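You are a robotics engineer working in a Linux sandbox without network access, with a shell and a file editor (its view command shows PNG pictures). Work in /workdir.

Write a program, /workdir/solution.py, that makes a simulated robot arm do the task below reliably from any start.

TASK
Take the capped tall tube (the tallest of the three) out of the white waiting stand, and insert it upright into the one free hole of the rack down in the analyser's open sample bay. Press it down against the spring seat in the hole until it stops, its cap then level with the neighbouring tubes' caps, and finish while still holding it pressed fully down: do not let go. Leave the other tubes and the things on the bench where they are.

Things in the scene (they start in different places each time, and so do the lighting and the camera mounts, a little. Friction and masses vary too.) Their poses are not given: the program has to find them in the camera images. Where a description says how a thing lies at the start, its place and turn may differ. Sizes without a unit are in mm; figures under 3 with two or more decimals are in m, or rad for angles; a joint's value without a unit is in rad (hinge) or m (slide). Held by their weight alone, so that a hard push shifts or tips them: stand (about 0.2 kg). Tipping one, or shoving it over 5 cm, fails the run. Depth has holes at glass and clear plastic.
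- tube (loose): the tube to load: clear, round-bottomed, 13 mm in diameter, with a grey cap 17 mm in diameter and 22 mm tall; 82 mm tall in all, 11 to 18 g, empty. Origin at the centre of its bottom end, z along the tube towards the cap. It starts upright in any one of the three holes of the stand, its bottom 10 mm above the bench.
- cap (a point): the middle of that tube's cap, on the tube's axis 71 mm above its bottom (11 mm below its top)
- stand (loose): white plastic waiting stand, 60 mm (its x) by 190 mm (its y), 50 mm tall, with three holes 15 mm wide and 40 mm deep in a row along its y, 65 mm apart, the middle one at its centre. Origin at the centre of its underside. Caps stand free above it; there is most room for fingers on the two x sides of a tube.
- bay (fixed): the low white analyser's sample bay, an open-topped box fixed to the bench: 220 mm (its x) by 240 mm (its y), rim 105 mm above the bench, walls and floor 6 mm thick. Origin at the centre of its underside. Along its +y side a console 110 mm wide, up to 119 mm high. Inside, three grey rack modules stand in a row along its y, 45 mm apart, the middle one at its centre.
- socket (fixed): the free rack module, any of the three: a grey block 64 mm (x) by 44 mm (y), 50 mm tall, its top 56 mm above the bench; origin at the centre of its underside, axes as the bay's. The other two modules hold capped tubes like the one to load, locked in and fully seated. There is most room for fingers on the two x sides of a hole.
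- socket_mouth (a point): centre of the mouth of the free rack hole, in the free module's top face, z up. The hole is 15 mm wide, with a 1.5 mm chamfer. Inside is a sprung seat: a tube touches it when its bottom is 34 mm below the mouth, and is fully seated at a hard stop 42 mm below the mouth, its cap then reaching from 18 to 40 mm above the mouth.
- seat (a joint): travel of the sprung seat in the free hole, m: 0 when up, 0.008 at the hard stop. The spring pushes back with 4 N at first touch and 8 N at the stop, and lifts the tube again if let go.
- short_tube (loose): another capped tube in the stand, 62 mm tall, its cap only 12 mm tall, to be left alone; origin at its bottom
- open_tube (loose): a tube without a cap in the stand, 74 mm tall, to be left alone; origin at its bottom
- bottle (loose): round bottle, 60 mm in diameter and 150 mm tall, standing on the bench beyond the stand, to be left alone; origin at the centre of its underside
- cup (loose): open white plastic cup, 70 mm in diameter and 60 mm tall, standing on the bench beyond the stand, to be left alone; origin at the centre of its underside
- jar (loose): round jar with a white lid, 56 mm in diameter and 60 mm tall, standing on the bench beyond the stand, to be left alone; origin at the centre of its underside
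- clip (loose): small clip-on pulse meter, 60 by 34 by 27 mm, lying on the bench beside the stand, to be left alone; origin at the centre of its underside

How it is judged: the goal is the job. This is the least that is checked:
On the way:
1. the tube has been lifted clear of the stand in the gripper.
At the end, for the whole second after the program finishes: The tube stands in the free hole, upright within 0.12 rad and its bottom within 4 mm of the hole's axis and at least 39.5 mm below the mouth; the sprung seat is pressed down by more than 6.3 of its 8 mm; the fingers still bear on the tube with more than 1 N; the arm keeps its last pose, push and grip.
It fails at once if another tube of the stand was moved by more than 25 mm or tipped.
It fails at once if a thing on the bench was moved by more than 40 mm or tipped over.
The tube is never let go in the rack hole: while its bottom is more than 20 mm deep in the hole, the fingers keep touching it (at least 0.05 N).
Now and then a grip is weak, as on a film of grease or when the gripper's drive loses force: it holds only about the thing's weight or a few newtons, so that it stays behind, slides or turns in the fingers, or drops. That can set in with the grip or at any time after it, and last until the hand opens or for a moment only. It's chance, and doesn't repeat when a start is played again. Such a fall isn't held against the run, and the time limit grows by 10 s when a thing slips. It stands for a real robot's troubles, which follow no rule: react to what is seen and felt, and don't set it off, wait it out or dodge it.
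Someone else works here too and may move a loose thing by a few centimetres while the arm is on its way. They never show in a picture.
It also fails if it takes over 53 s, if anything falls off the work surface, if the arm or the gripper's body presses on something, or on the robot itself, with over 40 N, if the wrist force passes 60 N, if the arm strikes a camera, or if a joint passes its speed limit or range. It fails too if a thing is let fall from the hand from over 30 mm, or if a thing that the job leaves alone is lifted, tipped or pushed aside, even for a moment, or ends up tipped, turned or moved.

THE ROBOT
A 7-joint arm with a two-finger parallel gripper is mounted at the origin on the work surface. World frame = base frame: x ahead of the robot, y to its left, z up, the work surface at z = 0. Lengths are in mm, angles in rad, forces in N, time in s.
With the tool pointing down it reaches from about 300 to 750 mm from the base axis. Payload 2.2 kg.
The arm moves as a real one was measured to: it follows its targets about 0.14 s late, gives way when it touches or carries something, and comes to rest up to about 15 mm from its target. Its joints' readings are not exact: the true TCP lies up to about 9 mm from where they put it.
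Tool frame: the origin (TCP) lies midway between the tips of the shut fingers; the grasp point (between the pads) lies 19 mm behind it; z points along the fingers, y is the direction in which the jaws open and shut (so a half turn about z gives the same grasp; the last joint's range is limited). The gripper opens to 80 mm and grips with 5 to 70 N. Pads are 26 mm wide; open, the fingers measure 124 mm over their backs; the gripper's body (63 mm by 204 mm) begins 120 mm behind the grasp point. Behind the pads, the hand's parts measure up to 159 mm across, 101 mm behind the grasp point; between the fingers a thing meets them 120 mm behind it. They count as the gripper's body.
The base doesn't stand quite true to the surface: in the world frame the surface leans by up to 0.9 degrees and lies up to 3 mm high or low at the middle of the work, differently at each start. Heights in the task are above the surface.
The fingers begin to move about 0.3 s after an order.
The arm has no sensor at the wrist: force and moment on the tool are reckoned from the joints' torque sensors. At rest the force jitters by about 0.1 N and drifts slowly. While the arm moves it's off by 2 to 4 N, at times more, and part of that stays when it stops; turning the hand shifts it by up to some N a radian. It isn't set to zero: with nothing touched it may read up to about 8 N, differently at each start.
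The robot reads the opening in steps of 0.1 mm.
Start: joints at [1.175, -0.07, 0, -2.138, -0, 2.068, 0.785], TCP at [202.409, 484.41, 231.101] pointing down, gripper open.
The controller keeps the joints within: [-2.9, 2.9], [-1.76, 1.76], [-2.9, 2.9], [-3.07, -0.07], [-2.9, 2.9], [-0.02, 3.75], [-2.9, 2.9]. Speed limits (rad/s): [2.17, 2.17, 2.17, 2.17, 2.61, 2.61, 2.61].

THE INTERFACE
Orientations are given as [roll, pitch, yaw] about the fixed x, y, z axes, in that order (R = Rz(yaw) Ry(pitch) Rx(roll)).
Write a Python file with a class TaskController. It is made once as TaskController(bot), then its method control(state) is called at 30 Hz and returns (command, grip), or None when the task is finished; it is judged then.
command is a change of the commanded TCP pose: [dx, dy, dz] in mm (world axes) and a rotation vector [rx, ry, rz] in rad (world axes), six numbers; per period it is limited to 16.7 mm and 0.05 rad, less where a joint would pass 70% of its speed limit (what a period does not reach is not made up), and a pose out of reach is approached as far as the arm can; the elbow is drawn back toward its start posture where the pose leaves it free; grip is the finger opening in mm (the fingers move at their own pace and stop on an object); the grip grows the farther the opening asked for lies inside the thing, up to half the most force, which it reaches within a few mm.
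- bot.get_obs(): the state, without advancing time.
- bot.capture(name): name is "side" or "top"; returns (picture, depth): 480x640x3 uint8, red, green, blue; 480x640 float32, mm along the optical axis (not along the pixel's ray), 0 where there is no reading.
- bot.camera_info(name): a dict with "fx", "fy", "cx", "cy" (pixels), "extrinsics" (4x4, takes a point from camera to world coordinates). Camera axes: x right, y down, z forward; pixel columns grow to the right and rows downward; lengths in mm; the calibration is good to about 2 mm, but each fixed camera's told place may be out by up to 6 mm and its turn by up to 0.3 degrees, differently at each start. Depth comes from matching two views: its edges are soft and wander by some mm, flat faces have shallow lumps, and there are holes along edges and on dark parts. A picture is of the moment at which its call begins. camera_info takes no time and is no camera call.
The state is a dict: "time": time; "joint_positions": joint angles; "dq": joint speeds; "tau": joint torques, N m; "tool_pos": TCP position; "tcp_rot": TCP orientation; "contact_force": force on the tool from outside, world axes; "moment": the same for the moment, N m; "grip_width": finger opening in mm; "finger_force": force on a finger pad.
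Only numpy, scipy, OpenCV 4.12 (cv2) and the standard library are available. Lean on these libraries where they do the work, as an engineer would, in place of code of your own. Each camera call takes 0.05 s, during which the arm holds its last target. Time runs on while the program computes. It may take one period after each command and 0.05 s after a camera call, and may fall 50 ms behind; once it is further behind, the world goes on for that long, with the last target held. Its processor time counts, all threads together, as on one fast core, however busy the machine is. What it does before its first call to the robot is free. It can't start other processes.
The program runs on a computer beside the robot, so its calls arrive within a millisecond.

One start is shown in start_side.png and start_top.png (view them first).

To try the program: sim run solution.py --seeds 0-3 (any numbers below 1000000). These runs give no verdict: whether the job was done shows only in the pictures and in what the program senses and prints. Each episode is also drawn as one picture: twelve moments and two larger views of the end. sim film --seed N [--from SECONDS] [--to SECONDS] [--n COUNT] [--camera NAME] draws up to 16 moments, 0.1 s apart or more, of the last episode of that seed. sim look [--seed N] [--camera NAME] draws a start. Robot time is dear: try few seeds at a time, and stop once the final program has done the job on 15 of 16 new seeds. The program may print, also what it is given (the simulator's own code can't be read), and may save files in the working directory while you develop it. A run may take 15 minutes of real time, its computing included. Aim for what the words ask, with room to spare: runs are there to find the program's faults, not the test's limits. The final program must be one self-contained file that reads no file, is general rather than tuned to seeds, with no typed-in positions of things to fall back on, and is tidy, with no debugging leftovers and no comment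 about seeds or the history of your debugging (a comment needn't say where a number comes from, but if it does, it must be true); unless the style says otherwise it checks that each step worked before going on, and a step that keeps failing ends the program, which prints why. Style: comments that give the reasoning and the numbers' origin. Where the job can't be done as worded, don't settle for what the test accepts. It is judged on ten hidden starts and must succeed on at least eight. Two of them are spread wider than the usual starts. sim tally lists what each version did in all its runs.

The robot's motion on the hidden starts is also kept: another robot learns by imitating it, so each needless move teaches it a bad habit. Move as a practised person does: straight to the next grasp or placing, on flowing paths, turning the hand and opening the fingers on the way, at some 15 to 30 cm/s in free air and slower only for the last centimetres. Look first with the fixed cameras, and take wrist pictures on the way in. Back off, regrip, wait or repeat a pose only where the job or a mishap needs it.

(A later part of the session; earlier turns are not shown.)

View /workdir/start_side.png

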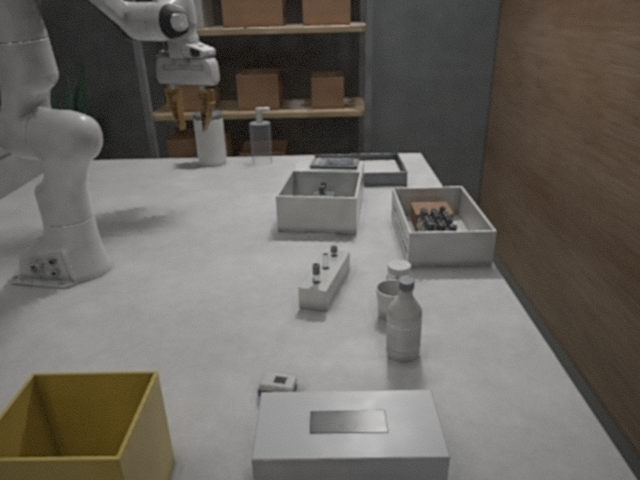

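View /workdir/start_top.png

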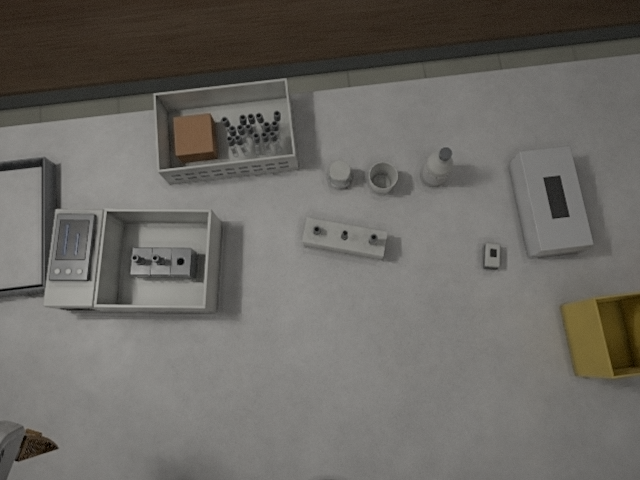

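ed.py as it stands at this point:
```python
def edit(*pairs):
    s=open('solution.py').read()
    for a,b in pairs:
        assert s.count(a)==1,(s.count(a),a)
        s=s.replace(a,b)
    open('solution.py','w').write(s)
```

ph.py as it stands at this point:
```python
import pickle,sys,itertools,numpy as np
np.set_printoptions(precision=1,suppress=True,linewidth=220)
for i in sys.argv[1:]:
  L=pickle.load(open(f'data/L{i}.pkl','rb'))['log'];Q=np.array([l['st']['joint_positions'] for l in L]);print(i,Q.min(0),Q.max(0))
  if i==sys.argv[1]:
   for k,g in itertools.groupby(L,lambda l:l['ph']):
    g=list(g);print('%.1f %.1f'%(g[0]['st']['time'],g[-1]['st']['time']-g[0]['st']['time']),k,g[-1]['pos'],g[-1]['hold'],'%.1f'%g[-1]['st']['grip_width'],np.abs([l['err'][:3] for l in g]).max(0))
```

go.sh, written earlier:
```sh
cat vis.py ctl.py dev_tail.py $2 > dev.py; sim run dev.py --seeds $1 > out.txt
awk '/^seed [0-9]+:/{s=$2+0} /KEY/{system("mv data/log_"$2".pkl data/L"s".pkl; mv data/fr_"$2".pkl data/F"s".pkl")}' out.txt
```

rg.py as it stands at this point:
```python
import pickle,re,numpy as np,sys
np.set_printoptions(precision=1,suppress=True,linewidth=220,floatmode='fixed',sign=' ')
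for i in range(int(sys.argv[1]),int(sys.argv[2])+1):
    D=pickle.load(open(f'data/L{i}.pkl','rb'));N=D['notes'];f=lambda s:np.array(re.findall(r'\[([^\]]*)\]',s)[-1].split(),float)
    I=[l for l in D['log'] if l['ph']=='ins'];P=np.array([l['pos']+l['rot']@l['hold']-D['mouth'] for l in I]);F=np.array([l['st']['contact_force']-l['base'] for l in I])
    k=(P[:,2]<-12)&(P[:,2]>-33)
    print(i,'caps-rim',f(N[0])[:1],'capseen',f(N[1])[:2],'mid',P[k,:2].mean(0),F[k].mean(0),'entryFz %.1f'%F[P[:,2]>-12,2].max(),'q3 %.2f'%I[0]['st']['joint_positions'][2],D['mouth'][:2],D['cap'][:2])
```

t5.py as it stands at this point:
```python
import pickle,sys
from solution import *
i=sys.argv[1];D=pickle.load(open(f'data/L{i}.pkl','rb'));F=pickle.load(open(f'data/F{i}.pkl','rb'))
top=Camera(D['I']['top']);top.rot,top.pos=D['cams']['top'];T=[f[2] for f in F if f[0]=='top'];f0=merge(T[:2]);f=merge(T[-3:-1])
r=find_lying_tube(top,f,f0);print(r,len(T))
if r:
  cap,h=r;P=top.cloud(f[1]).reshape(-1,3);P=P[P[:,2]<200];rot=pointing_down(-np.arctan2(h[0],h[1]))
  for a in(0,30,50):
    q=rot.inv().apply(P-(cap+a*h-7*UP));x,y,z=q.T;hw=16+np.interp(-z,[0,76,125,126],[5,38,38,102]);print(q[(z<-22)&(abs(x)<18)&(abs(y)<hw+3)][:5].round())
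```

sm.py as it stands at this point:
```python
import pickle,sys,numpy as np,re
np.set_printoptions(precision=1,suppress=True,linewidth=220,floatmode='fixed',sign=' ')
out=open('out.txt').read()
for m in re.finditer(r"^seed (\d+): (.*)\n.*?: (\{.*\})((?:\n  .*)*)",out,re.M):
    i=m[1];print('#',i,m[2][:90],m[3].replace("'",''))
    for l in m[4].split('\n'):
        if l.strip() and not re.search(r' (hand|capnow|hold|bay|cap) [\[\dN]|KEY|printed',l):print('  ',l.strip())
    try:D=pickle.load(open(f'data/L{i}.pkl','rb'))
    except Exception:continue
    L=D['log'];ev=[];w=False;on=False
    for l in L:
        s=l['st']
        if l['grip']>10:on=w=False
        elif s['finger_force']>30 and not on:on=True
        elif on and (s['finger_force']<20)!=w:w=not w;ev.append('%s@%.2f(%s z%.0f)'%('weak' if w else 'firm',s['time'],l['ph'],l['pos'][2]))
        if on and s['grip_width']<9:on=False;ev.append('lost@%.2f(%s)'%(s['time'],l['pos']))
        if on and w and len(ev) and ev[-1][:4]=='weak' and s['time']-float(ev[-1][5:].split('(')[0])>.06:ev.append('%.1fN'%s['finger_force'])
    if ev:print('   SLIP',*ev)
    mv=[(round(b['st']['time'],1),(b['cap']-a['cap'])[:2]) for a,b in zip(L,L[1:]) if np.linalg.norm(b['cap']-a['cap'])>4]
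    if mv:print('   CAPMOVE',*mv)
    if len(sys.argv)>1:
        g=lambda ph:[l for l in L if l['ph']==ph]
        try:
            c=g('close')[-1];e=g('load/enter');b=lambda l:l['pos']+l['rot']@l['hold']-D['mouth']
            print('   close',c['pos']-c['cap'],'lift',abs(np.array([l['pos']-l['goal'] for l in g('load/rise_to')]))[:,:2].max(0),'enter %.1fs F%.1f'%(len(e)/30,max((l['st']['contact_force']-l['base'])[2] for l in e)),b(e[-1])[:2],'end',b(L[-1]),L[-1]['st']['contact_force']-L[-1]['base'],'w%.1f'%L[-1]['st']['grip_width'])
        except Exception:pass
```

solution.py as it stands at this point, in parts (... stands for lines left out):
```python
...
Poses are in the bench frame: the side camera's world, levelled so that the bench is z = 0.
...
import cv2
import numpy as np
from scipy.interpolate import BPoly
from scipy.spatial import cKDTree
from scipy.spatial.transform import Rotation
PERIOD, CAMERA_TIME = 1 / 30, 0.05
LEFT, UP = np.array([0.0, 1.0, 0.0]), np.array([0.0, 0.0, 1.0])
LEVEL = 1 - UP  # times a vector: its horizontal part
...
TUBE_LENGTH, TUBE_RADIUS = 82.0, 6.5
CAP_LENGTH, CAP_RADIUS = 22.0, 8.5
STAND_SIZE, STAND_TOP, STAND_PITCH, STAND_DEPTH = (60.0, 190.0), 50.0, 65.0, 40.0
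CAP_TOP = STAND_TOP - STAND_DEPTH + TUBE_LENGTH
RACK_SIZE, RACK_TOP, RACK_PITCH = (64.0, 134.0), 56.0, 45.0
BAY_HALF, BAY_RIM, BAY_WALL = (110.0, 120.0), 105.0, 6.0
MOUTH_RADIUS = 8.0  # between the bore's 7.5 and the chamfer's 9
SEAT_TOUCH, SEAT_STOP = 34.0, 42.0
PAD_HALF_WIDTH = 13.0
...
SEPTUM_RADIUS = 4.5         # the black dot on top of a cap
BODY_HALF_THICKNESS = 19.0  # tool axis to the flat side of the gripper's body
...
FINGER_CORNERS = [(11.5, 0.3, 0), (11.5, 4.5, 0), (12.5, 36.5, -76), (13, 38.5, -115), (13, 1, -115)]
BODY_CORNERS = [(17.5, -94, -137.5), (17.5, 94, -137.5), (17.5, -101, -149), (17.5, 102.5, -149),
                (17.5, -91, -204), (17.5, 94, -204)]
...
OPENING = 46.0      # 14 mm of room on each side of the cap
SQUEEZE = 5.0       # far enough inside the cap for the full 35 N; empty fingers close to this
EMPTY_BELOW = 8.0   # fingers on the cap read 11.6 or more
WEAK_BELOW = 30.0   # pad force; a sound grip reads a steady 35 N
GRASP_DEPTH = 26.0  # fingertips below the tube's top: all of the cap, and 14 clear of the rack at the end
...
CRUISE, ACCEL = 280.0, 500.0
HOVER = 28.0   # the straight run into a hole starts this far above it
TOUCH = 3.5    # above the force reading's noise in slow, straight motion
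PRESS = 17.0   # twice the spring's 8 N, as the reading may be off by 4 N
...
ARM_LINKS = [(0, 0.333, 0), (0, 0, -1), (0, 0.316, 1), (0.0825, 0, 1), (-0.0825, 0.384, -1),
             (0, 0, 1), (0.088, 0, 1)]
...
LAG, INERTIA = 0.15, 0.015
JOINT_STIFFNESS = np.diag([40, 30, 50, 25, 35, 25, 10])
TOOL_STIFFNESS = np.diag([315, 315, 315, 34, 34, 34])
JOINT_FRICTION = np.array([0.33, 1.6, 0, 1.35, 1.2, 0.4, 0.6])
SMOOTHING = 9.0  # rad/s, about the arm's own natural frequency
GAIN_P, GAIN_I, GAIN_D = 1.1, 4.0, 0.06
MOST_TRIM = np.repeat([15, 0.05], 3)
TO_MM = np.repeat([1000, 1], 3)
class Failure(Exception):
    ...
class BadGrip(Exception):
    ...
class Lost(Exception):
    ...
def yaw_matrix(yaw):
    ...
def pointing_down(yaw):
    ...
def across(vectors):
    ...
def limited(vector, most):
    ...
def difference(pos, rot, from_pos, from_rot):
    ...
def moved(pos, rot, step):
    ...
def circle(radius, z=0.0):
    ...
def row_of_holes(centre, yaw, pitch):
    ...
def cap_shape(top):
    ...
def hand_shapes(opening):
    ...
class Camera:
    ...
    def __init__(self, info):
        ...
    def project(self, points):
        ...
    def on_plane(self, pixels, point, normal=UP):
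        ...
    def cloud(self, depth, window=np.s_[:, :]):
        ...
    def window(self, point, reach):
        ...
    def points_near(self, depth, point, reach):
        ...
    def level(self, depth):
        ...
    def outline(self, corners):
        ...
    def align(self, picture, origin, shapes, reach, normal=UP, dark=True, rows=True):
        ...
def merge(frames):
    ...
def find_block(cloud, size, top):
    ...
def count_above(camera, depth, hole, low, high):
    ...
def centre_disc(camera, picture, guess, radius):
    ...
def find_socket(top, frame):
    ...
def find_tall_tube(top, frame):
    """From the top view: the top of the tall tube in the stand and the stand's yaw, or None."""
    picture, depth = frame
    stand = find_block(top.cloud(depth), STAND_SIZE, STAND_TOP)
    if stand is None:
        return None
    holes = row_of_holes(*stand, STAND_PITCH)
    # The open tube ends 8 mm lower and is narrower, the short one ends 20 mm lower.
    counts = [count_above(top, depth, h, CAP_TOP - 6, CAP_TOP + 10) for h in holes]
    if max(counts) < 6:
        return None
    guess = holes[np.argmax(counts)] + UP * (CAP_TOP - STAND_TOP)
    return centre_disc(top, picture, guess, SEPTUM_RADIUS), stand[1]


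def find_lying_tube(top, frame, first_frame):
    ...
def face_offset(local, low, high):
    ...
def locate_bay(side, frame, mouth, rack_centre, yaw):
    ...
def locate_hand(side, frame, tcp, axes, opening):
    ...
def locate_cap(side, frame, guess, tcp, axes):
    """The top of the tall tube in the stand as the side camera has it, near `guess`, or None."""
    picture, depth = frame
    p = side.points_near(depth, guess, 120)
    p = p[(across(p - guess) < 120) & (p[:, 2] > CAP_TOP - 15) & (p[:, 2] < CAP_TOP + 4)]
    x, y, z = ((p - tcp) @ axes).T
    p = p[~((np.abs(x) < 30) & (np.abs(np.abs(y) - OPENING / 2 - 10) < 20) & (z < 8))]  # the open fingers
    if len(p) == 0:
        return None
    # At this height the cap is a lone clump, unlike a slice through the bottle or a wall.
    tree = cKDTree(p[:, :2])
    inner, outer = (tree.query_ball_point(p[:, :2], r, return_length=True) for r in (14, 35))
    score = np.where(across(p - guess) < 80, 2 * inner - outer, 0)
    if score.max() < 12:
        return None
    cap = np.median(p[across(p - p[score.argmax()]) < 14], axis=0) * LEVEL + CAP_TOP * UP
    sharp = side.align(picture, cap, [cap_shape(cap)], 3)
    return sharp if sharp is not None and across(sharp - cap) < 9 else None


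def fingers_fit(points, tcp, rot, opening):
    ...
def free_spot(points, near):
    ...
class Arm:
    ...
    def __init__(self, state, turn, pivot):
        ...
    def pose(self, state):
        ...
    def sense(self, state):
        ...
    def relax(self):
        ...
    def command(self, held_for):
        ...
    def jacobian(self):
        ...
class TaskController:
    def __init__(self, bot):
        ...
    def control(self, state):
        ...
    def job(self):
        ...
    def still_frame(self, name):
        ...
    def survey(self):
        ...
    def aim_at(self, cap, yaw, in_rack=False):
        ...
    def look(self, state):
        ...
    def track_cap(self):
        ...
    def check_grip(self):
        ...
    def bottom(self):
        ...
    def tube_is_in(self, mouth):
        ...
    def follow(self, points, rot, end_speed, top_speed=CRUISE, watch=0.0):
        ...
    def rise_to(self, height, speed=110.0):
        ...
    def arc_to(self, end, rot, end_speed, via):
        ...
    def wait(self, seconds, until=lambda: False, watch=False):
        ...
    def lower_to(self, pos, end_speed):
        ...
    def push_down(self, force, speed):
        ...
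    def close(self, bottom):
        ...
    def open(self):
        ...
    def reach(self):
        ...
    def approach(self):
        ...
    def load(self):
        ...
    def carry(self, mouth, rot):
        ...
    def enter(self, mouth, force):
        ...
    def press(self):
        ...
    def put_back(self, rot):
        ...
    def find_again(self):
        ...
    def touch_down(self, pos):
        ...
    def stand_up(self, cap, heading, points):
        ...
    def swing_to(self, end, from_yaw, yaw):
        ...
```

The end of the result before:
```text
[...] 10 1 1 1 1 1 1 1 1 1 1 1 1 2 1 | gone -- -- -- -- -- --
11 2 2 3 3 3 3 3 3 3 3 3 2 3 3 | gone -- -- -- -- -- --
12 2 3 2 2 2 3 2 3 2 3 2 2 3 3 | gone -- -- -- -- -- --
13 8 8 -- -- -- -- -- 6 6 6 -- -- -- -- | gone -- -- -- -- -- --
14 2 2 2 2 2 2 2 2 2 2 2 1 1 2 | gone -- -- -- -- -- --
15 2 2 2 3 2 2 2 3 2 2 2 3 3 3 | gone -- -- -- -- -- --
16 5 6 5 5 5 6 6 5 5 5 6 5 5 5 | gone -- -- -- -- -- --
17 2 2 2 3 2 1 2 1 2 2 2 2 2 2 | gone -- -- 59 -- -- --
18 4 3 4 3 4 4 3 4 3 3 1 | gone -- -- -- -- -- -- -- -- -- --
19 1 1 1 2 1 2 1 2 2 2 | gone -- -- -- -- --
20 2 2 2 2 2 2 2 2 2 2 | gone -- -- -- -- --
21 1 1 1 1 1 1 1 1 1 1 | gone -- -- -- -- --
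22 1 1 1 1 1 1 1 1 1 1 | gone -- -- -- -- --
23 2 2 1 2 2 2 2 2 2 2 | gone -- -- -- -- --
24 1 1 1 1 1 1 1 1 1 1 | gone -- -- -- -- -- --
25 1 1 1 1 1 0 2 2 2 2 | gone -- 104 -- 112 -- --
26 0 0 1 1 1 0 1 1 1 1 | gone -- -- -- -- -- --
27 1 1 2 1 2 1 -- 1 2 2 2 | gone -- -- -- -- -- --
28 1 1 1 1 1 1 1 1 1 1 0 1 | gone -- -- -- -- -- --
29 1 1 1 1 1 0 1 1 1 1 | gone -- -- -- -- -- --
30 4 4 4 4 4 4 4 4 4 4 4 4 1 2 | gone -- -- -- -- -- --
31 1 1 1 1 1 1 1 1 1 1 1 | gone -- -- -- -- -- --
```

```bash
cd /workdir; cat > t7.py <<'E'
import pickle,sys,time,solution
src=open('solution.py').read().replace("    if score.max() < 12:","    DBG[:]=[score.max()*(np.linalg.norm(p[score.argmax()]-side.pos)/518)**2,None,None]\n    if score.max() < 12:").replace("    return sharp if","    DBG[1:]=[cap,sharp]\n    return sharp if");DBG=[];exec(src)
np.set_printoptions(precision=1,suppress=True,linewidth=220);ims=[]
for i in range(32):
    D=pickle.load(open(f'data/L{i}.pkl','rb'));F=pickle.load(open(f'data/F{i}.pkl','rb'));L=D['log']
    side=Camera(D['I']['side']);side.rot,side.pos=D['cams']['side'];T=np.array([l['st']['time'] for l in L]);o=''
    top=Camera(D['I']['top']);top.rot,top.pos=D['cams']['top'];cap=find_tall_tube(top,merge([F[0][2],F[1][2]]))[0];gone=[];there=[];dd=[];ss=[]
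    for j,(n,st,f) in enumerate(F):
        if n!='side':continue
        DBG[:]=[0,None,None];l=L[abs(T-st['time']).argmin()];r=locate_cap(side,f,cap+[20,-20,0],l['pos'],l['rot'])
        if st['grip_width']>40:
            there.append(DBG[0])
            if DBG[2] is not None:dd.append(DBG[1]-cap);ss.append(DBG[2]-cap)
        elif across(l['pos']-cap)>150:gone.append(DBG[0])
        if (i in(13,4,16) and j==7) or (i in(17,25) and r is not None and across(r-cap)>30):
            u,v=side.project(cap).astype(int);im=cv2.resize(f[0][v-35:v+35,u-45:u+45,::-1],None,fx=5,fy=5,interpolation=2)
            if DBG[2] is not None:cv2.polylines(im,[((side.outline(cap_shape(DBG[2]))[0]-[u-45,v-35]+.5)*5).astype('i4')],True,(0,255,0))
            ims.append(im)
    print(i,'area %.0f-%.0f gone %.0f'%(min(there),max(there),max(gone)),'depth',np.mean(dd,0)[:2],np.std(dd,0)[:2],'col',np.mean(ss,0)[:2])
ims+=[ims[0]*0]*6;cv2.imwrite('a.png',np.vstack([np.hstack(ims[:3]),np.hstack(ims[3:6])]))
E
python3 t7.py
```

View /workdir/a.png

```text
0 area 173-213 gone 0 depth [ 4.1 -3.6] [0.4 0.7] col [ 2.2 -2. ]
1 area 172-225 gone 0 depth [ 3.2 -1.1] [0.7 0.9] col [ 2.2 -0.5]
2 area 109-164 gone 41 depth [-3.9 -2.7] [1.1 0.8] col [0.3 0.7]
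3 area 140-208 gone 0 depth [-1.9 -4.2] [0.8 0.8] col [-1.3 -2.3]
4 area 115-166 gone 23 depth [ 2.  -6.7] [0.7 1.1] col [ 3.  -5.4]
5 area 192-265 gone 255 depth [ 2.8 -4.7] [0.5 0.4] col [ 5.6 -3.4]
6 area 197-251 gone 14 depth [-0.1 -5.5] [0.8 0.5] col [ 0.  -0.2]
7 area 189-260 gone 0 depth [-3.3 -1.8] [0.7 0.5] col [-1.5 -0.6]
8 area 107-187 gone 0 depth [ 0.3 -5. ] [0.8 0.7] col [ 1.7 -1.9]
9 area 173-223 gone 39 depth [ 1.3 -3.9] [0.8 0.5] col [ 3.  -4.4]
10 area 147-200 gone 0 depth [ 0.3 -4.2] [0.5 0.5] col [ 0.9 -0.3]
11 area 149-222 gone 31 depth [ 2.1 -2.5] [0.9 0.5] col [2.9 1.5]
12 area 148-240 gone 0 depth [-1.6 -3.5] [0.8 0.7] col [ 1.5 -1.5]
13 area 184-271 gone 29 depth [ 0.3 -3.5] [0.7 0.7] col [-1.6  5.8]
14 area 222-293 gone 0 depth [ 0.8 -5.1] [0.5 0.6] col [ 0.7 -2.5]
15 area 183-249 gone 0 depth [-1.  -3.8] [0.9 0.5] col [-1.7 -1. ]
16 area 164-232 gone 46 depth [ 1.  -6.8] [0.8 0.8] col [ 0.9 -5.4]
17 area 174-224 gone 45 depth [-3.3 -3.1] [0.6 0.5] col [-0.5 -2.2]
18 area 174-232 gone 0 depth [ 0.8 -3.2] [0.7 1.2] col [0.8 0.1]
19 area 219-263 gone 46 depth [-1.7 -5.1] [0.8 0.6] col [-0.9 -3. ]
20 area 127-169 gone 19 depth [-1.5 -4.9] [0.  0.8] col [-0.2 -2.8]
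21 area 212-262 gone 0 depth [-1.7 -2.5] [0.5 0.3] col [-0.7 -0.1]
22 area 138-172 gone 0 depth [ 0.4 -3.7] [0.8 0.5] col [ 0.7 -0.5]
23 area 209-257 gone 0 depth [ 4.3 -7.5] [0.3 0.5] col [ 3.4 -4. ]
24 area 150-188 gone 0 depth [ 0.5 -6.4] [0.7 0.6] col [-0.2 -2. ]
25 area 193-242 gone 58 depth [-5.3 -4.5] [0.1 0.4] col [-3.2 -1.4]
26 area 180-231 gone 35 depth [ 1.9 -3.1] [0.7 0.6] col [ 4. -1.]
27 area 37-260 gone 0 depth [ 1.8 -6.8] [0.6 0.3] col [ 0.2 -2.8]
28 area 135-176 gone 26 depth [-4.8 -5.5] [0.8 0.5] col [-3.8 -1.9]
29 area 202-253 gone 0 depth [-0.6 -2.2] [0.8 0.5] col [-2.6  0.7]
30 area 146-188 gone 0 depth [-1.  -6.2] [1.3 0.7] col [ 0.6 -3.3]
31 area 154-211 gone 24 depth [ 1.2 -4.9] [0.6 0.5] col [ 0.6 -1.7]
```

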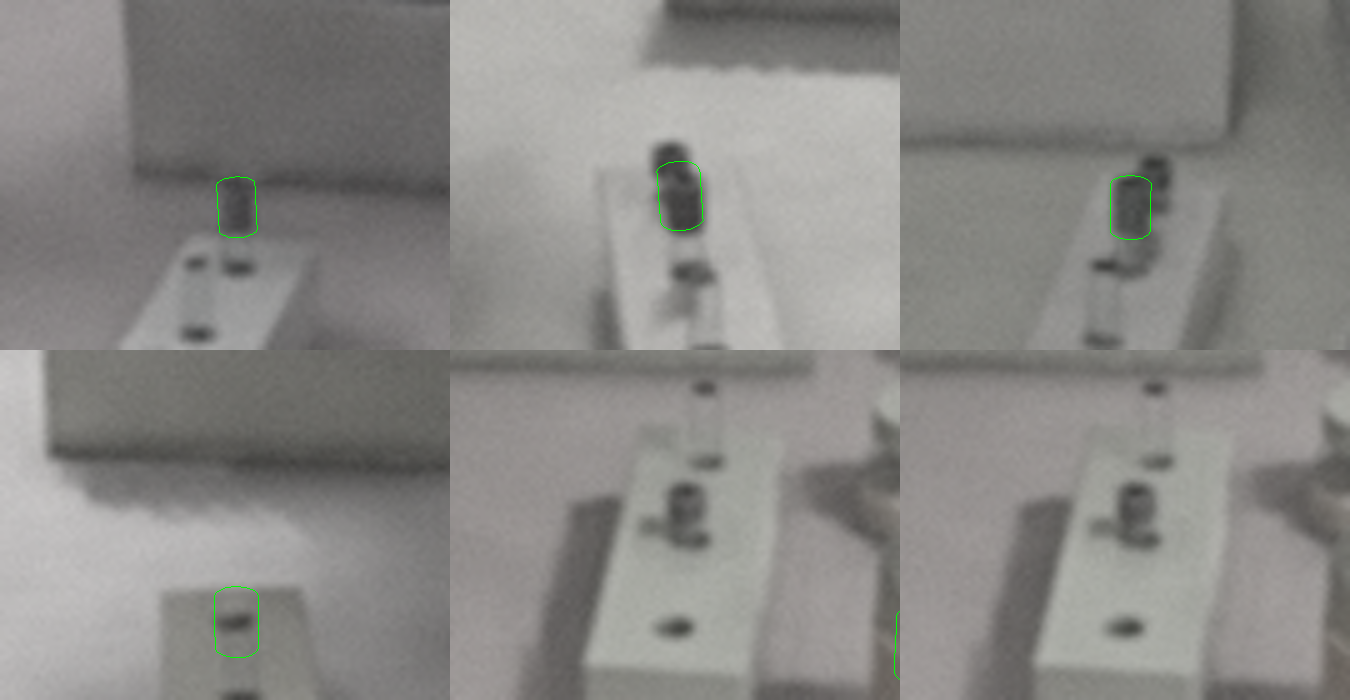

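```bash
cd /workdir; python3 - <<'E'
from ed import edit
edit(("""    if score.max() < 12:
        return None
    cap = np.median(p[across(p - p[score.argmax()]) < 14], axis=0) * LEVEL + CAP_TOP * UP
    sharp = side.align(picture, cap, [cap_shape(cap)], 3)
    return sharp if sharp is not None and across(sharp - cap) < 9 else None
""","""    # In recorded pictures the cap's clump covered over 100 mm^2, the open tube's rim under 60.
    if score.max() * (np.linalg.norm(guess - side.pos) / side.focal[0]) ** 2 < 85:
        return None
    # The points lie on the near side, some 3 mm before the axis.
    cap = np.median(p[across(p - p[score.argmax()]) < 14], axis=0) * LEVEL + CAP_TOP * UP + 3 * LEFT
    sharp = side.align(picture, cap, [cap_shape(cap)], 3)
    if sharp is None:
        return cap
    # The outline gives the bearing; its range is trusted less, as another cap may stand behind.
    return side.on_plane(side.project(sharp), cap + limited(sharp - cap, 4) / 2, LEFT) * LEVEL + CAP_TOP * UP
"""))
E
cat > inj_survey.py <<'E'
_U=TaskController
class TaskController(_U):
    def job(s):
        s.survey();f=s.first_frame;c=s.top.cloud(f[1]);r=find_block(c,RACK_SIZE,RACK_TOP);t=find_block(c,STAND_SIZE,STAND_TOP)
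        print('S',len(s.bot.frames),s.mouth[:2],'%.2f'%s.bay_yaw,s.cap[:2],'%.2f'%s.stand_yaw,s.cap_known,(s.cap-find_tall_tube(s.top,f)[0])[:2],[count_above(s.top,f[1],h,71,105) for h in row_of_holes(*r,45)],[count_above(s.top,f[1],h,86,102) for h in row_of_holes(*t,65)])
        return
        yield
E
bash go.sh 100-139 inj_survey.py; grep -E "^    (S|T|.*Err)" out.txt
```

```text
    S 4 [598.3 228. ] -0.23 [ 560.  -274.3] -0.02 True [ 0.6 -0.8] [55, 0, 61] [25, 0, 0]
    S 4 [606.1 209.1] 0.05 [ 591.4 -199.2] -0.09 True [ 0.5 -1.2] [62, 0, 54] [0, 20, 1]
    S 4 [536.1 239.8] -0.10 [ 595.5 -202.7] -0.23 True [ 0.1 -1.9] [59, 0, 55] [24, 0, 0]
    S 4 [436.1  61.8] 0.18 [ 439.3 -326.7] -0.30 True [-1.1 -0.4] [49, 0, 53] [0, 0, 16]
    S 4 [581.8 177.2] -0.18 [ 497.6 -255.2] -0.15 True [-2.9 -0. ] [53, 59, 0] [0, 0, 24]
    S 4 [578.7 258. ] -0.00 [ 549.4 -226.6] 0.06 True [ 0.8 -1.4] [61, 0, 62] [0, 21, 0]
    S 4 [566.2 199. ] -0.01 [ 472.5 -285.6] -0.07 True [-0.6 -0.9] [65, 52, 0] [0, 20, 1]
    S 4 [488.6 238.9] 0.12 [ 540.4 -198.5] -0.28 True [2.1 0.2] [58, 63, 0] [0, 1, 22]
    S 4 [494.7 269. ] -0.07 [ 516.3 -103.3] -0.19 True [-0.6 -0.8] [0, 61, 52] [0, 0, 20]
    S 4 [469.9 225.1] -0.08 [ 477.5 -248.8] -0.27 True [-0.5 -0.4] [49, 59, 0] [0, 14, 0]
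    S 4 [634.9 262.9] -0.00 [ 568.  -107.8] 0.13 True [-4.5 -1.8] [0, 61, 63] [0, 11, 0]
    S 4 [440.8 228.8] 0.07 [ 452.8 -115.3] 0.08 True [ 1.6 -0.4] [61, 0, 65] [0, 25, 0]
    S 4 [534.5 267.1] -0.25 [ 524.5 -269. ] 0.19 True [-2.4 -1.2] [53, 53, 0] [24, 0, 0]
    S 4 [487.6  92.9] 0.06 [ 511.2 -385. ] 0.21 True [ 2.2 -0.1] [65, 57, 0] [14, 0, 0]
    S 4 [541.1 216.4] 0.10 [ 461.  -182.3] -0.27 True [ 0.3 -0.9] [59, 0, 57] [14, 0, 0]
    S 4 [474.6  61.6] 0.16 [ 422.9 -314.7] 0.25 True [1.4 0.1] [0, 63, 65] [0, 24, 0]
    S 4 [558.1 297.2] 0.23 [ 539.2 -308.1] 0.10 True [ 0.6 -1. ] [58, 64, 0] [32, 0, 0]
    S 4 [535.8 150.3] -0.08 [ 517.9 -269.3] -0.13 True [ 0.1 -1. ] [66, 0, 61] [26, 0, 1]
    S 4 [523.9 190.6] -0.14 [ 479.1 -391.9] 0.22 True [-4.  -2.5] [63, 61, 0] [22, 0, 0]
    S 4 [513.6 272.8] -0.17 [ 453.9 -242. ] -0.23 True [-0.4 -1.3] [67, 60, 0] [0, 26, 0]
    S 4 [559.4 150. ] 0.08 [ 536.2 -236. ] -0.27 True [ 1.  -1.2] [61, 63, 0] [0, 0, 20]
    S 4 [510.1 122. ] 0.04 [ 488.8 -198.6] 0.07 True [ 1.9 -0.8] [58, 0, 51] [0, 0, 26]
    S 4 [540.9 105.1] -0.15 [ 526.2 -402.7] 0.05 True [-1.7  0.1] [58, 62, 0] [29, 0, 0]
    S 4 [560.5  97.4] -0.15 [ 547.4 -293.5] -0.18 True [-3.5 -0.1] [0, 58, 48] [20, 0, 0]
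    S 4 [464.7 114.9] 0.12 [ 428.7 -234.7] 0.15 True [ 0.1 -1. ] [0, 57, 62] [0, 1, 19]
    S 4 [621.3 282.2] -0.15 [ 553.9 -184.8] -0.35 True [-4.6 -1.4] [56, 65, 0] [0, 0, 29]
    S 4 [512.5 138.4] 0.24 [ 525.7 -425.3] 0.17 True [ 1.9 -0.8] [68, 0, 62] [22, 0, 1]
    S 4 [498.5 246. ] 0.20 [ 577.9 -222.5] -0.05 True [ 0.9 -0.6] [66, 66, 0] [0, 20, 1]
    S 4 [592.2 204.2] -0.05 [ 495.9 -271.7] -0.31 True [-0.9 -0.5] [0, 73, 59] [22, 0, 0]
    S 4 [485.9 226.2] 0.19 [534.1 -39.1] -0.10 True [-1.8 -0.9] [0, 63, 71] [0, 0, 17]
    S 4 [473.5  59.7] -0.05 [ 515.9 -332.3] -0.12 True [-3.4 -1.7] [53, 0, 58] [0, 27, 0]
    S 4 [445.2 187.5] -0.18 [ 434.1 -260.9] -0.26 True [-1.5 -0.8] [0, 64, 64] [0, 22, 0]
    S 4 [485.1 151.8] 0.19 [ 521.  -345.2] -0.21 True [-1.  -0.5] [57, 0, 67] [0, 22, 0]
    S 4 [595.3  90.2] 0.03 [ 505.7 -233.1] -0.18 True [-0.1 -1.4] [0, 51, 60] [0, 0, 25]
    S 4 [516.6 104.6] 0.14 [ 389.2 -308.9] -0.28 True [-0.4 -1.2] [0, 59, 65] [0, 26, 0]
    S 4 [457.2 132.2] 0.25 [ 418.9 -339.1] 0.08 True [3.1 1. ] [57, 42, 0] [2, 21, 0]
    S 4 [407.6 283.2] -0.06 [ 431.8 -154.7] -0.15 True [-3.8 -1. ] [58, 0, 61] [18, 0, 0]
    S 4 [605.3  62.9] 0.06 [ 523.5 -284.6] -0.15 True [ 0.7 -0.3] [56, 0, 63] [0, 0, 22]
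    S 4 [529.4 320.9] 0.22 [ 542.5 -282.6] 0.23 True [ 4.  -0.8] [66, 59, 0] [28, 0, 1]
    S 4 [466.6 257.7] -0.21 [ 444.7 -118. ] -0.30 True [ 0.6 -1.4] [0, 72, 64] [0, 18, 0]
```

```bash
cd /workdir; sed -i 's/if max(counts) < 6:/if max(counts) < 5:/' solution.py; cat > inj_weak.py <<'E'
_U=TaskController
class TaskController(_U):
    w=0
    def inject(s,r):
        if s.w==0 and s.ph=='load/press':s.w=1;s.o=s.rng.uniform(16.3,16.8);print('INJ',s.o)
        if s.w==1 and r[1]>10:s.w=2
        return (r[0],s.o) if s.w==1 else r
E
cat > inj_hole.py <<'E'
_U=TaskController
class TaskController(_U):
    t0=None
    def inject(s,r):
        if s.t0 is None and s.ph=='load/enter':s.t0=s.arm.time
        if s.t0 and s.t0<s.arm.time<s.t0+.7:return r[0],19
        return r
E
bash go.sh 40-42 inj_weak.py; python3 sm.py v; bash go.sh 43-44 inj_hole.py; python3 sm.py v;  bash go.sh 34-36 inj_drop.py; python3 sm.py v; python3 ph.py 0 34 35 36 | grep -E "^3[456] "
```

```text
# 40 ran (26.84 s, 0.06 s of it while the program computed) {wrist_N: 15.74, joint_speed: 0.42}
   5.8 s: the grip has gone weak; taking a new grip in the stand.
   INJ 16.722111347593195
   12.6 s: the tube slides up in the fingers; taking a new grip in the stand.
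   25.4 s: seated 45.1 mm deep, held down with 15 N.
   SLIP weak@5.75(load/rise_to z66) weak@11.92(load/press z86) 2.3N
   close [  0.3   0.1 -26.5] lift [ 1.1  0.4] enter 1.3s F1.8 [ 0.8 -1.8] end [  1.8  -0.6 -45.1] [-2.1 -0.9 15.0] w11.6
# 41 ran (11.83 s) {wrist_N: 16.6, joint_speed: 0.29}
   INJ 16.761729515982672
   10.4 s: seated 52.8 mm deep, held down with 16 N.
   SLIP weak@9.30(load/press z85) 1.1N
   close [  0.8   0.3 -26.7] lift [ 1.4  1.4] enter 0.7s F2.1 [ 2.2  0.5] end [  1.7   0.2 -52.8] [-2.6 -0.5 15.8] w16.8
# 42 ran (25.59 s, 0.06 s of it while the program computed) {wrist_N: 15.38, joint_speed: 0.37}
   INJ 16.312302285535388
   11.3 s: the tube slides up in the fingers; taking a new grip in the stand.
   24.1 s: seated 41.6 mm deep, held down with 16 N.
   SLIP weak@10.57(load/press z86) 1.9N
   close [ -0.4   0.6 -26.4] lift [ 1.0  1.0] enter 1.5s F2.1 [ 3.7 -0.3] end [  4.6   0.3 -41.6] [  0.4   2.1  15.8] w13.5
# 43 ran (12.1 s) {wrist_N: 15.56, joint_speed: 0.45}
   10.7 s: seated 37.0 mm deep, held down with 15 N.
   SLIP weak@9.17(load/enter z107) 0.0N firm@9.90(load/press z82)
   close [  1.0  -0.4 -26.4] lift [ 1.6  1.3] enter 0.7s F1.3 [ 0.5  1.3] end [  1.6   2.0 -37.0] [-1.4  0.4 14.7] w13.4
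# 44 ran (19.33 s) {wrist_N: 18.31, joint_speed: 0.39}
   9.4 s: the grip has gone weak; taking a new grip in the stand.
   9.9 s: the tube is not in the fingers; looking for it.
   The tube has slipped out of the fingers into the rack hole.
   17.9 s: seated 43.1 mm deep, held down with 15 N.
   SLIP weak@9.13(load/enter z107) 0.0N lost@9.92([ 565.9  116.5  123.7])
   CAPMOVE (12.9, array([-24.5, 359.2]))
   close [  0.4   1.4 -25.5] lift [ 1.8  1.0] enter 0.6s F2.0 [ 0.3  0.3] end [  1.3   0.2 -43.1] [-3.4 -0.8 15.7] w13.5
# 34 ran (48.35 s, 0.1 s of it while the program computed) {wrist_N: 15.81, joint_speed: 0.54}
   7.3 s: the grip has gone weak; taking a new grip in the stand.
   7.5 s: the tube is not in the fingers; looking for it.
   46.9 s: seated 43.3 mm deep, held down with 15 N.
   SLIP weak@6.98(load/carry/arc_to z199) 0.0N lost@7.43([564.6 -81.1 215.7])
   close [ -0.5   0.0 -25.8] lift [ 1.2  1.0] enter 0.7s F2.5 [ 1.1  0.9] end [  2.3   1.2 -43.3] [  0.6   0.9  15.6] w13.5
# 35 ran (53.8 s, 0.1 s of it while the program computed) {wrist_N: 14.91, joint_speed: 0.51}
   5.3 s: the grip has gone weak; taking a new grip in the stand.
   8.2 s: the grip has gone weak; taking a new grip in the stand.
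   8.4 s: the tube is not in the fingers; looking for it.
   52.3 s: seated 44.3 mm deep, held down with 15 N.
   SLIP weak@5.28(load/rise_to z67) weak@7.93(load/carry/arc_to z193) 0.0N lost@8.38([409.3 -17.8 213.3]) lost@16.48([ 416.8   25.6    1.2]) lost@16.52([ 416.8   25.6    1.2]) lost@16.55([ 416.8   25.5    1.3]) lost@16.58([ 417.0   25.4    1.5]) lost@16.62([ 416.9   25.3    1.9]) lost@16.65([ 416.4   25.2    2.5]) lost@16.68([ 415.8   25.1    3.6]) lost@16.72([ 415.5   25.1    5.3]) lost@16.75([ 415.5   25.2    7.5]) lost@16.78([ 415.6   25.4   10.4]) lost@16.82([ 415.6   25.6   13.8]) lost@16.85([ 415.5   25.8   17.7]) lost@16.88([ 415.5   25.9   22.1]) lost@16.92([ 415.4   25.9   27.0]) lost@16.95([ 415.2   25.9   32.3]) lost@16.98([ 415.0   25.9   38.0]) lost@17.02([ 414.8   25.8   44.0]) lost@17.05([ 414.8   25.8   50.3]) lost@17.08([ 414.8   25.7   56.9]) lost@17.12([ 415.0   25.7   63.5]) lost@17.15([ 415.1   25.7   70.3]) lost@17.18([ 415.3   25.7   77.0]) lost@17.22([ 415.5   25.7   83.7]) lost@17.25([ 415.7   25.7   90.3]) lost@17.28([ 415.9   25.7   96.8]) lost@17.32([ 416.3   25.8  102.6]) lost@17.35([ 416.7   25.8  107.5]) lost@17.38([ 416.7   25.8  111.4]) lost@17.42([ 416.2   25.7  114.2]) lost@17.45([ 415.6   25.7  116.2]) lost@17.48([ 415.0   25.7  117.7]) lost@17.52([ 414.7   25.7  118.9]) lost@17.55([ 414.5   25.7  120.0]) lost@17.58([ 414.5   25.7  121.1]) lost@17.62([ 414.6   25.6  122.2]) lost@17.65([ 414.9   25.5  123.5]) lost@17.68([ 415.2   25.3  124.7]) lost@17.72([ 415.4   25.1  126.1]) lost@17.75([ 415.6   24.8  127.4]) lost@17.78([ 415.7   24.6  128.8]) lost@17.82([ 415.8   24.3  130.1]) lost@17.85([ 415.8   24.1  131.4]) lost@17.88([ 415.9   23.8  132.7]) lost@17.92([ 415.8   23.6  134.0]) lost@17.95([ 415.8   23.3  135.3]) lost@17.98([ 415.8   23.1  136.6]) lost@18.02([ 415.8   22.8  137.8]) lost@18.05([ 415.7   22.5  139.1]) lost@18.08([ 415.8   22.1  140.3]) lost@18.12([ 415.7   21.8  141.5]) lost@18.15([ 415.7   21.5  142.7])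 lost@18.18([ 415.8   21.4  144.0]) lost@18.22([ 415.8   21.4  145.2]) lost@18.25([ 415.7   21.3  146.4]) lost@18.28([ 415.7   21.2  147.6]) lost@18.32([ 415.7   21.1  148.8]) lost@18.35([ 415.7   20.9  150.1]) lost@18.38([ 415.7   20.8  151.3]) lost@18.42([ 415.6   20.6  152.5]) lost@18.45([ 415.5   20.4  153.7]) lost@18.48([ 415.5   20.2  155.0]) lost@18.52([ 415.4   20.0  156.2]) lost@18.55([ 415.3   19.7  157.4]) lost@18.58([ 415.2   19.4  158.7]) lost@18.62([ 415.1   19.1  159.9]) lost@18.65([ 415.0   18.8  161.1]) lost@18.68([ 414.9   18.5  162.3]) lost@18.72([ 414.8   18.1  163.5]) lost@18.75([ 414.7   17.7  164.7]) lost@18.78([ 414.6   17.3  165.8]) lost@18.82([ 414.5   16.9  167.0]) lost@18.85([ 414.4   16.4  168.1]) lost@18.88([ 414.2   15.9  169.2]) lost@18.92([ 414.1   15.4  170.3]) lost@18.95([ 414.0   14.8  171.4]) lost@18.98([ 413.9   14.2  172.5]) lost@19.02([ 413.8   13.6  173.6]) lost@19.05([ 413.6   13.0  174.6]) lost@19.08([ 413.5   12.3  175.7]) lost@19.12([ 413.3   11.6  176.7]) lost@19.15([ 413.1   10.8  177.7]) lost@19.18([ 413.0   10.1  178.7]) lost@19.22([ 412.8    9.3  179.6]) lost@19.25([ 412.6    8.4  180.5]) lost@19.28([ 412.4    7.6  181.3]) lost@19.32([ 412.2    6.7  182.2]) lost@19.35([ 412.0    5.7  182.9]) lost@19.38([ 411.7    4.8  183.7]) lost@19.42([ 411.5    3.8  184.4]) lost@19.45([ 411.2    2.9  185.0]) lost@19.48([ 411.0    2.0  185.6]) lost@19.52([ 410.7    1.1  186.1]) lost@19.55([ 410.4    0.2  186.7]) lost@19.58([410.2  -0.8 187.2]) lost@19.62([409.9  -1.8 187.6]) lost@19.65([409.8  -2.9 188.0]) lost@19.68([409.6  -4.2 188.3]) lost@19.72([409.4  -5.5 188.6]) lost@19.75([409.3  -6.9 188.8]) lost@19.78([409.2  -8.1 188.9]) lost@19.82([409.1  -9.2 188.9]) lost@19.85([409.1 -10.1 188.9]) lost@19.88([409.0 -10.8 188.9]) lost@19.92([408.9 -11.5 188.9]) lost@19.95([408.9 -12.2 189.0]) lost@19.98([408.9 -13.0 189.0]) lost@20.02([408.8 -13.8 188.9]) lost@20.05([408.7 -14.8 188.9]) lost@20.08([408.5 -15.8 188.8]) lost@20.12([408.2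 -17.0 188.5]) lost@20.15([407.7 -18.1 188.1]) lost@20.23([406.2 -21.0 186.5]) lost@20.27([405.6 -22.2 186.0]) lost@20.30([405.0 -23.4 185.5]) lost@20.33([404.7 -24.7 185.0]) lost@20.37([404.6 -26.0 184.7]) lost@20.45([404.4 -29.1 183.2]) lost@20.48([404.1 -30.3 182.5]) lost@20.52([403.8 -31.3 181.8]) lost@20.55([403.6 -32.3 181.1]) lost@20.58([403.3 -33.2 180.4]) lost@20.67([402.6 -35.1 178.2]) lost@20.70([402.2 -35.8 177.3]) lost@20.73([401.8 -36.5 176.5]) lost@20.77([401.5 -37.4 175.7]) lost@20.80([401.3 -38.4 174.9]) lost@20.88([401.0 -40.0 172.4]) lost@20.92([400.8 -40.7 171.2]) lost@20.95([400.7 -41.2 170.0]) lost@20.98([400.7 -41.6 168.7]) lost@21.02([400.9 -42.0 167.5]) lost@21.10([401.1 -44.0 164.4]) lost@21.13([401.1 -44.8 163.1]) lost@21.17([401.1 -45.2 161.9]) lost@21.20([401.2 -45.4 160.6]) lost@21.23([401.2 -45.5 159.4]) lost@21.32([401.1 -46.2 156.2]) lost@21.35([400.8 -46.6 154.9]) lost@21.38([400.6 -46.6 153.7]) lost@21.42([400.6 -46.6 152.5]) lost@21.45([400.5 -46.8 151.2]) lost@21.53([400.7 -47.9 148.2]) lost@21.57([400.7 -48.2 146.9]) lost@21.60([400.6 -48.4 145.7]) lost@21.63([400.7 -48.4 144.4]) lost@21.67([400.6 -48.6 143.1]) lost@21.75([400.5 -49.6 139.8]) lost@21.78([400.3 -49.8 138.5]) lost@21.82([400.2 -49.9 137.2]) lost@21.85([400.2 -49.9 135.9]) lost@21.88([400.2 -49.9 134.7]) lost@21.97([400.2 -49.9 131.4]) lost@22.00([400.2 -49.8 130.1]) lost@22.03([400.1 -49.8 128.8]) lost@22.07([400.1 -49.8 127.5]) lost@22.10([400.2 -49.8 126.2]) lost@22.18([400.4 -49.9 122.8]) lost@22.22([400.4 -49.9 121.5]) lost@22.25([400.3 -49.9 120.3]) lost@22.28([400.3 -49.9 119.0]) lost@22.32([400.4 -49.9 117.8]) lost@22.35([400.3 -49.9 116.7]) lost@22.38([400.2 -49.9 115.6]) lost@22.42([400.3 -50.0 114.6]) lost@22.45([400.4 -50.0 113.3]) lost@22.48([400.6 -50.1 111.7]) lost@22.52([400.6 -50.1 109.6]) lost@22.55([400.5 -50.2 107.0]) lost@22.58([400.4 -50.2 103.8]) lost@22.62([400.2 -50.2 100.0]) lost@22.65([399.9 -50.1  95.9]) lost@22.68([399.6 -50.0  91.5]) lost@22.72([399.4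 -49.9  87.0]) lost@22.75([399.2 -49.9  82.5]) lost@22.78([399.2 -50.0  78.2]) lost@22.82([399.3 -50.1  74.1]) lost@22.85([399.4 -50.2  70.2]) lost@22.88([399.7 -50.3  66.6]) lost@22.92([399.9 -50.3  63.1]) lost@22.95([400.1 -50.4  59.8]) lost@22.98([400.2 -50.4  56.7]) lost@23.02([400.3 -50.4  53.8]) lost@23.05([400.4 -50.4  51.1]) lost@23.08([400.5 -50.5  48.5]) lost@23.12([400.5 -50.5  46.0]) lost@23.15([400.6 -50.5  43.7]) lost@23.23([400.7 -50.7  38.6]) lost@23.27([400.6 -50.7  36.7]) lost@23.30([400.6 -50.6  34.9]) lost@23.33([400.7 -50.6  33.2]) lost@23.37([400.9 -50.6  31.5]) lost@23.45([400.8 -50.4  27.1]) lost@23.48([400.6 -50.4  25.3]) lost@23.52([400.5 -50.3  23.6]) lost@23.55([400.5 -50.3  21.9]) lost@23.58([400.6 -50.2  20.3]) lost@23.62([400.6 -50.2  18.7]) lost@23.65([400.5 -50.2  17.2]) lost@23.68([400.5 -50.2  15.9]) lost@23.72([400.5 -50.2  14.6]) lost@23.75([400.4 -50.1  13.4]) lost@23.78([400.4 -50.1  12.3]) lost@23.82([400.5 -50.1  11.4]) lost@23.85([400.6 -50.1  10.5]) lost@23.88([400.7 -50.2   9.6]) lost@23.92([400.7 -50.1   8.7]) lost@23.95([400.6 -50.1   7.8]) lost@23.98([400.6 -50.1   7.0]) lost@24.02([400.6 -50.1   6.2]) lost@24.05([400.6 -50.1   5.4]) lost@24.08([400.6 -50.1   4.6]) lost@24.12([400.6 -50.1   3.8]) lost@24.15([400.6 -50.1   3.1]) lost@24.18([400.6 -50.1   2.3]) lost@24.22([400.5 -50.1   1.6]) lost@24.25([400.6 -50.1   0.9]) lost@24.28([400.8 -50.1   0.8]) lost@24.32([400.8 -50.1   0.8])
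   close [ -0.4   0.0 -25.8] lift [ 2.8  1.7] enter 0.7s F1.4 [ 1.6  0.8] end [  3.2   1.3 -44.3] [-2.1  1.1 15.3] w11.6
# 36 ran (15.74 s, 0.11 s of it while the program computed) {wrist_N: 3.36, joint_speed: 0.44}
   7.0 s: the grip has gone weak; taking a new grip in the stand.
   7.2 s: the tube is not in the fingers; looking for it.
   Stopped: the fallen tube is not to be seen lying still.
   SLIP weak@6.68(load/carry/arc_to z173) 0.0N lost@7.13([ 457.1 -180.4  205.4])
34 [-0.8 -0.5 -0.6 -2.5 -1.   1.9 -1.8] [ 1.2  0.7  0.6 -1.6  0.5  2.6  2.2]
35 [-0.6 -0.8 -0.8 -2.7 -1.2  1.9 -1.9] [ 1.2  0.4  0.7 -2.1  0.8  2.8  2.2]
36 [-0.3 -0.7 -0.8 -2.7 -0.4  1.9 -1.6] [ 1.2  0.3  0.7 -2.1  0.3  2.4  0.8]
```

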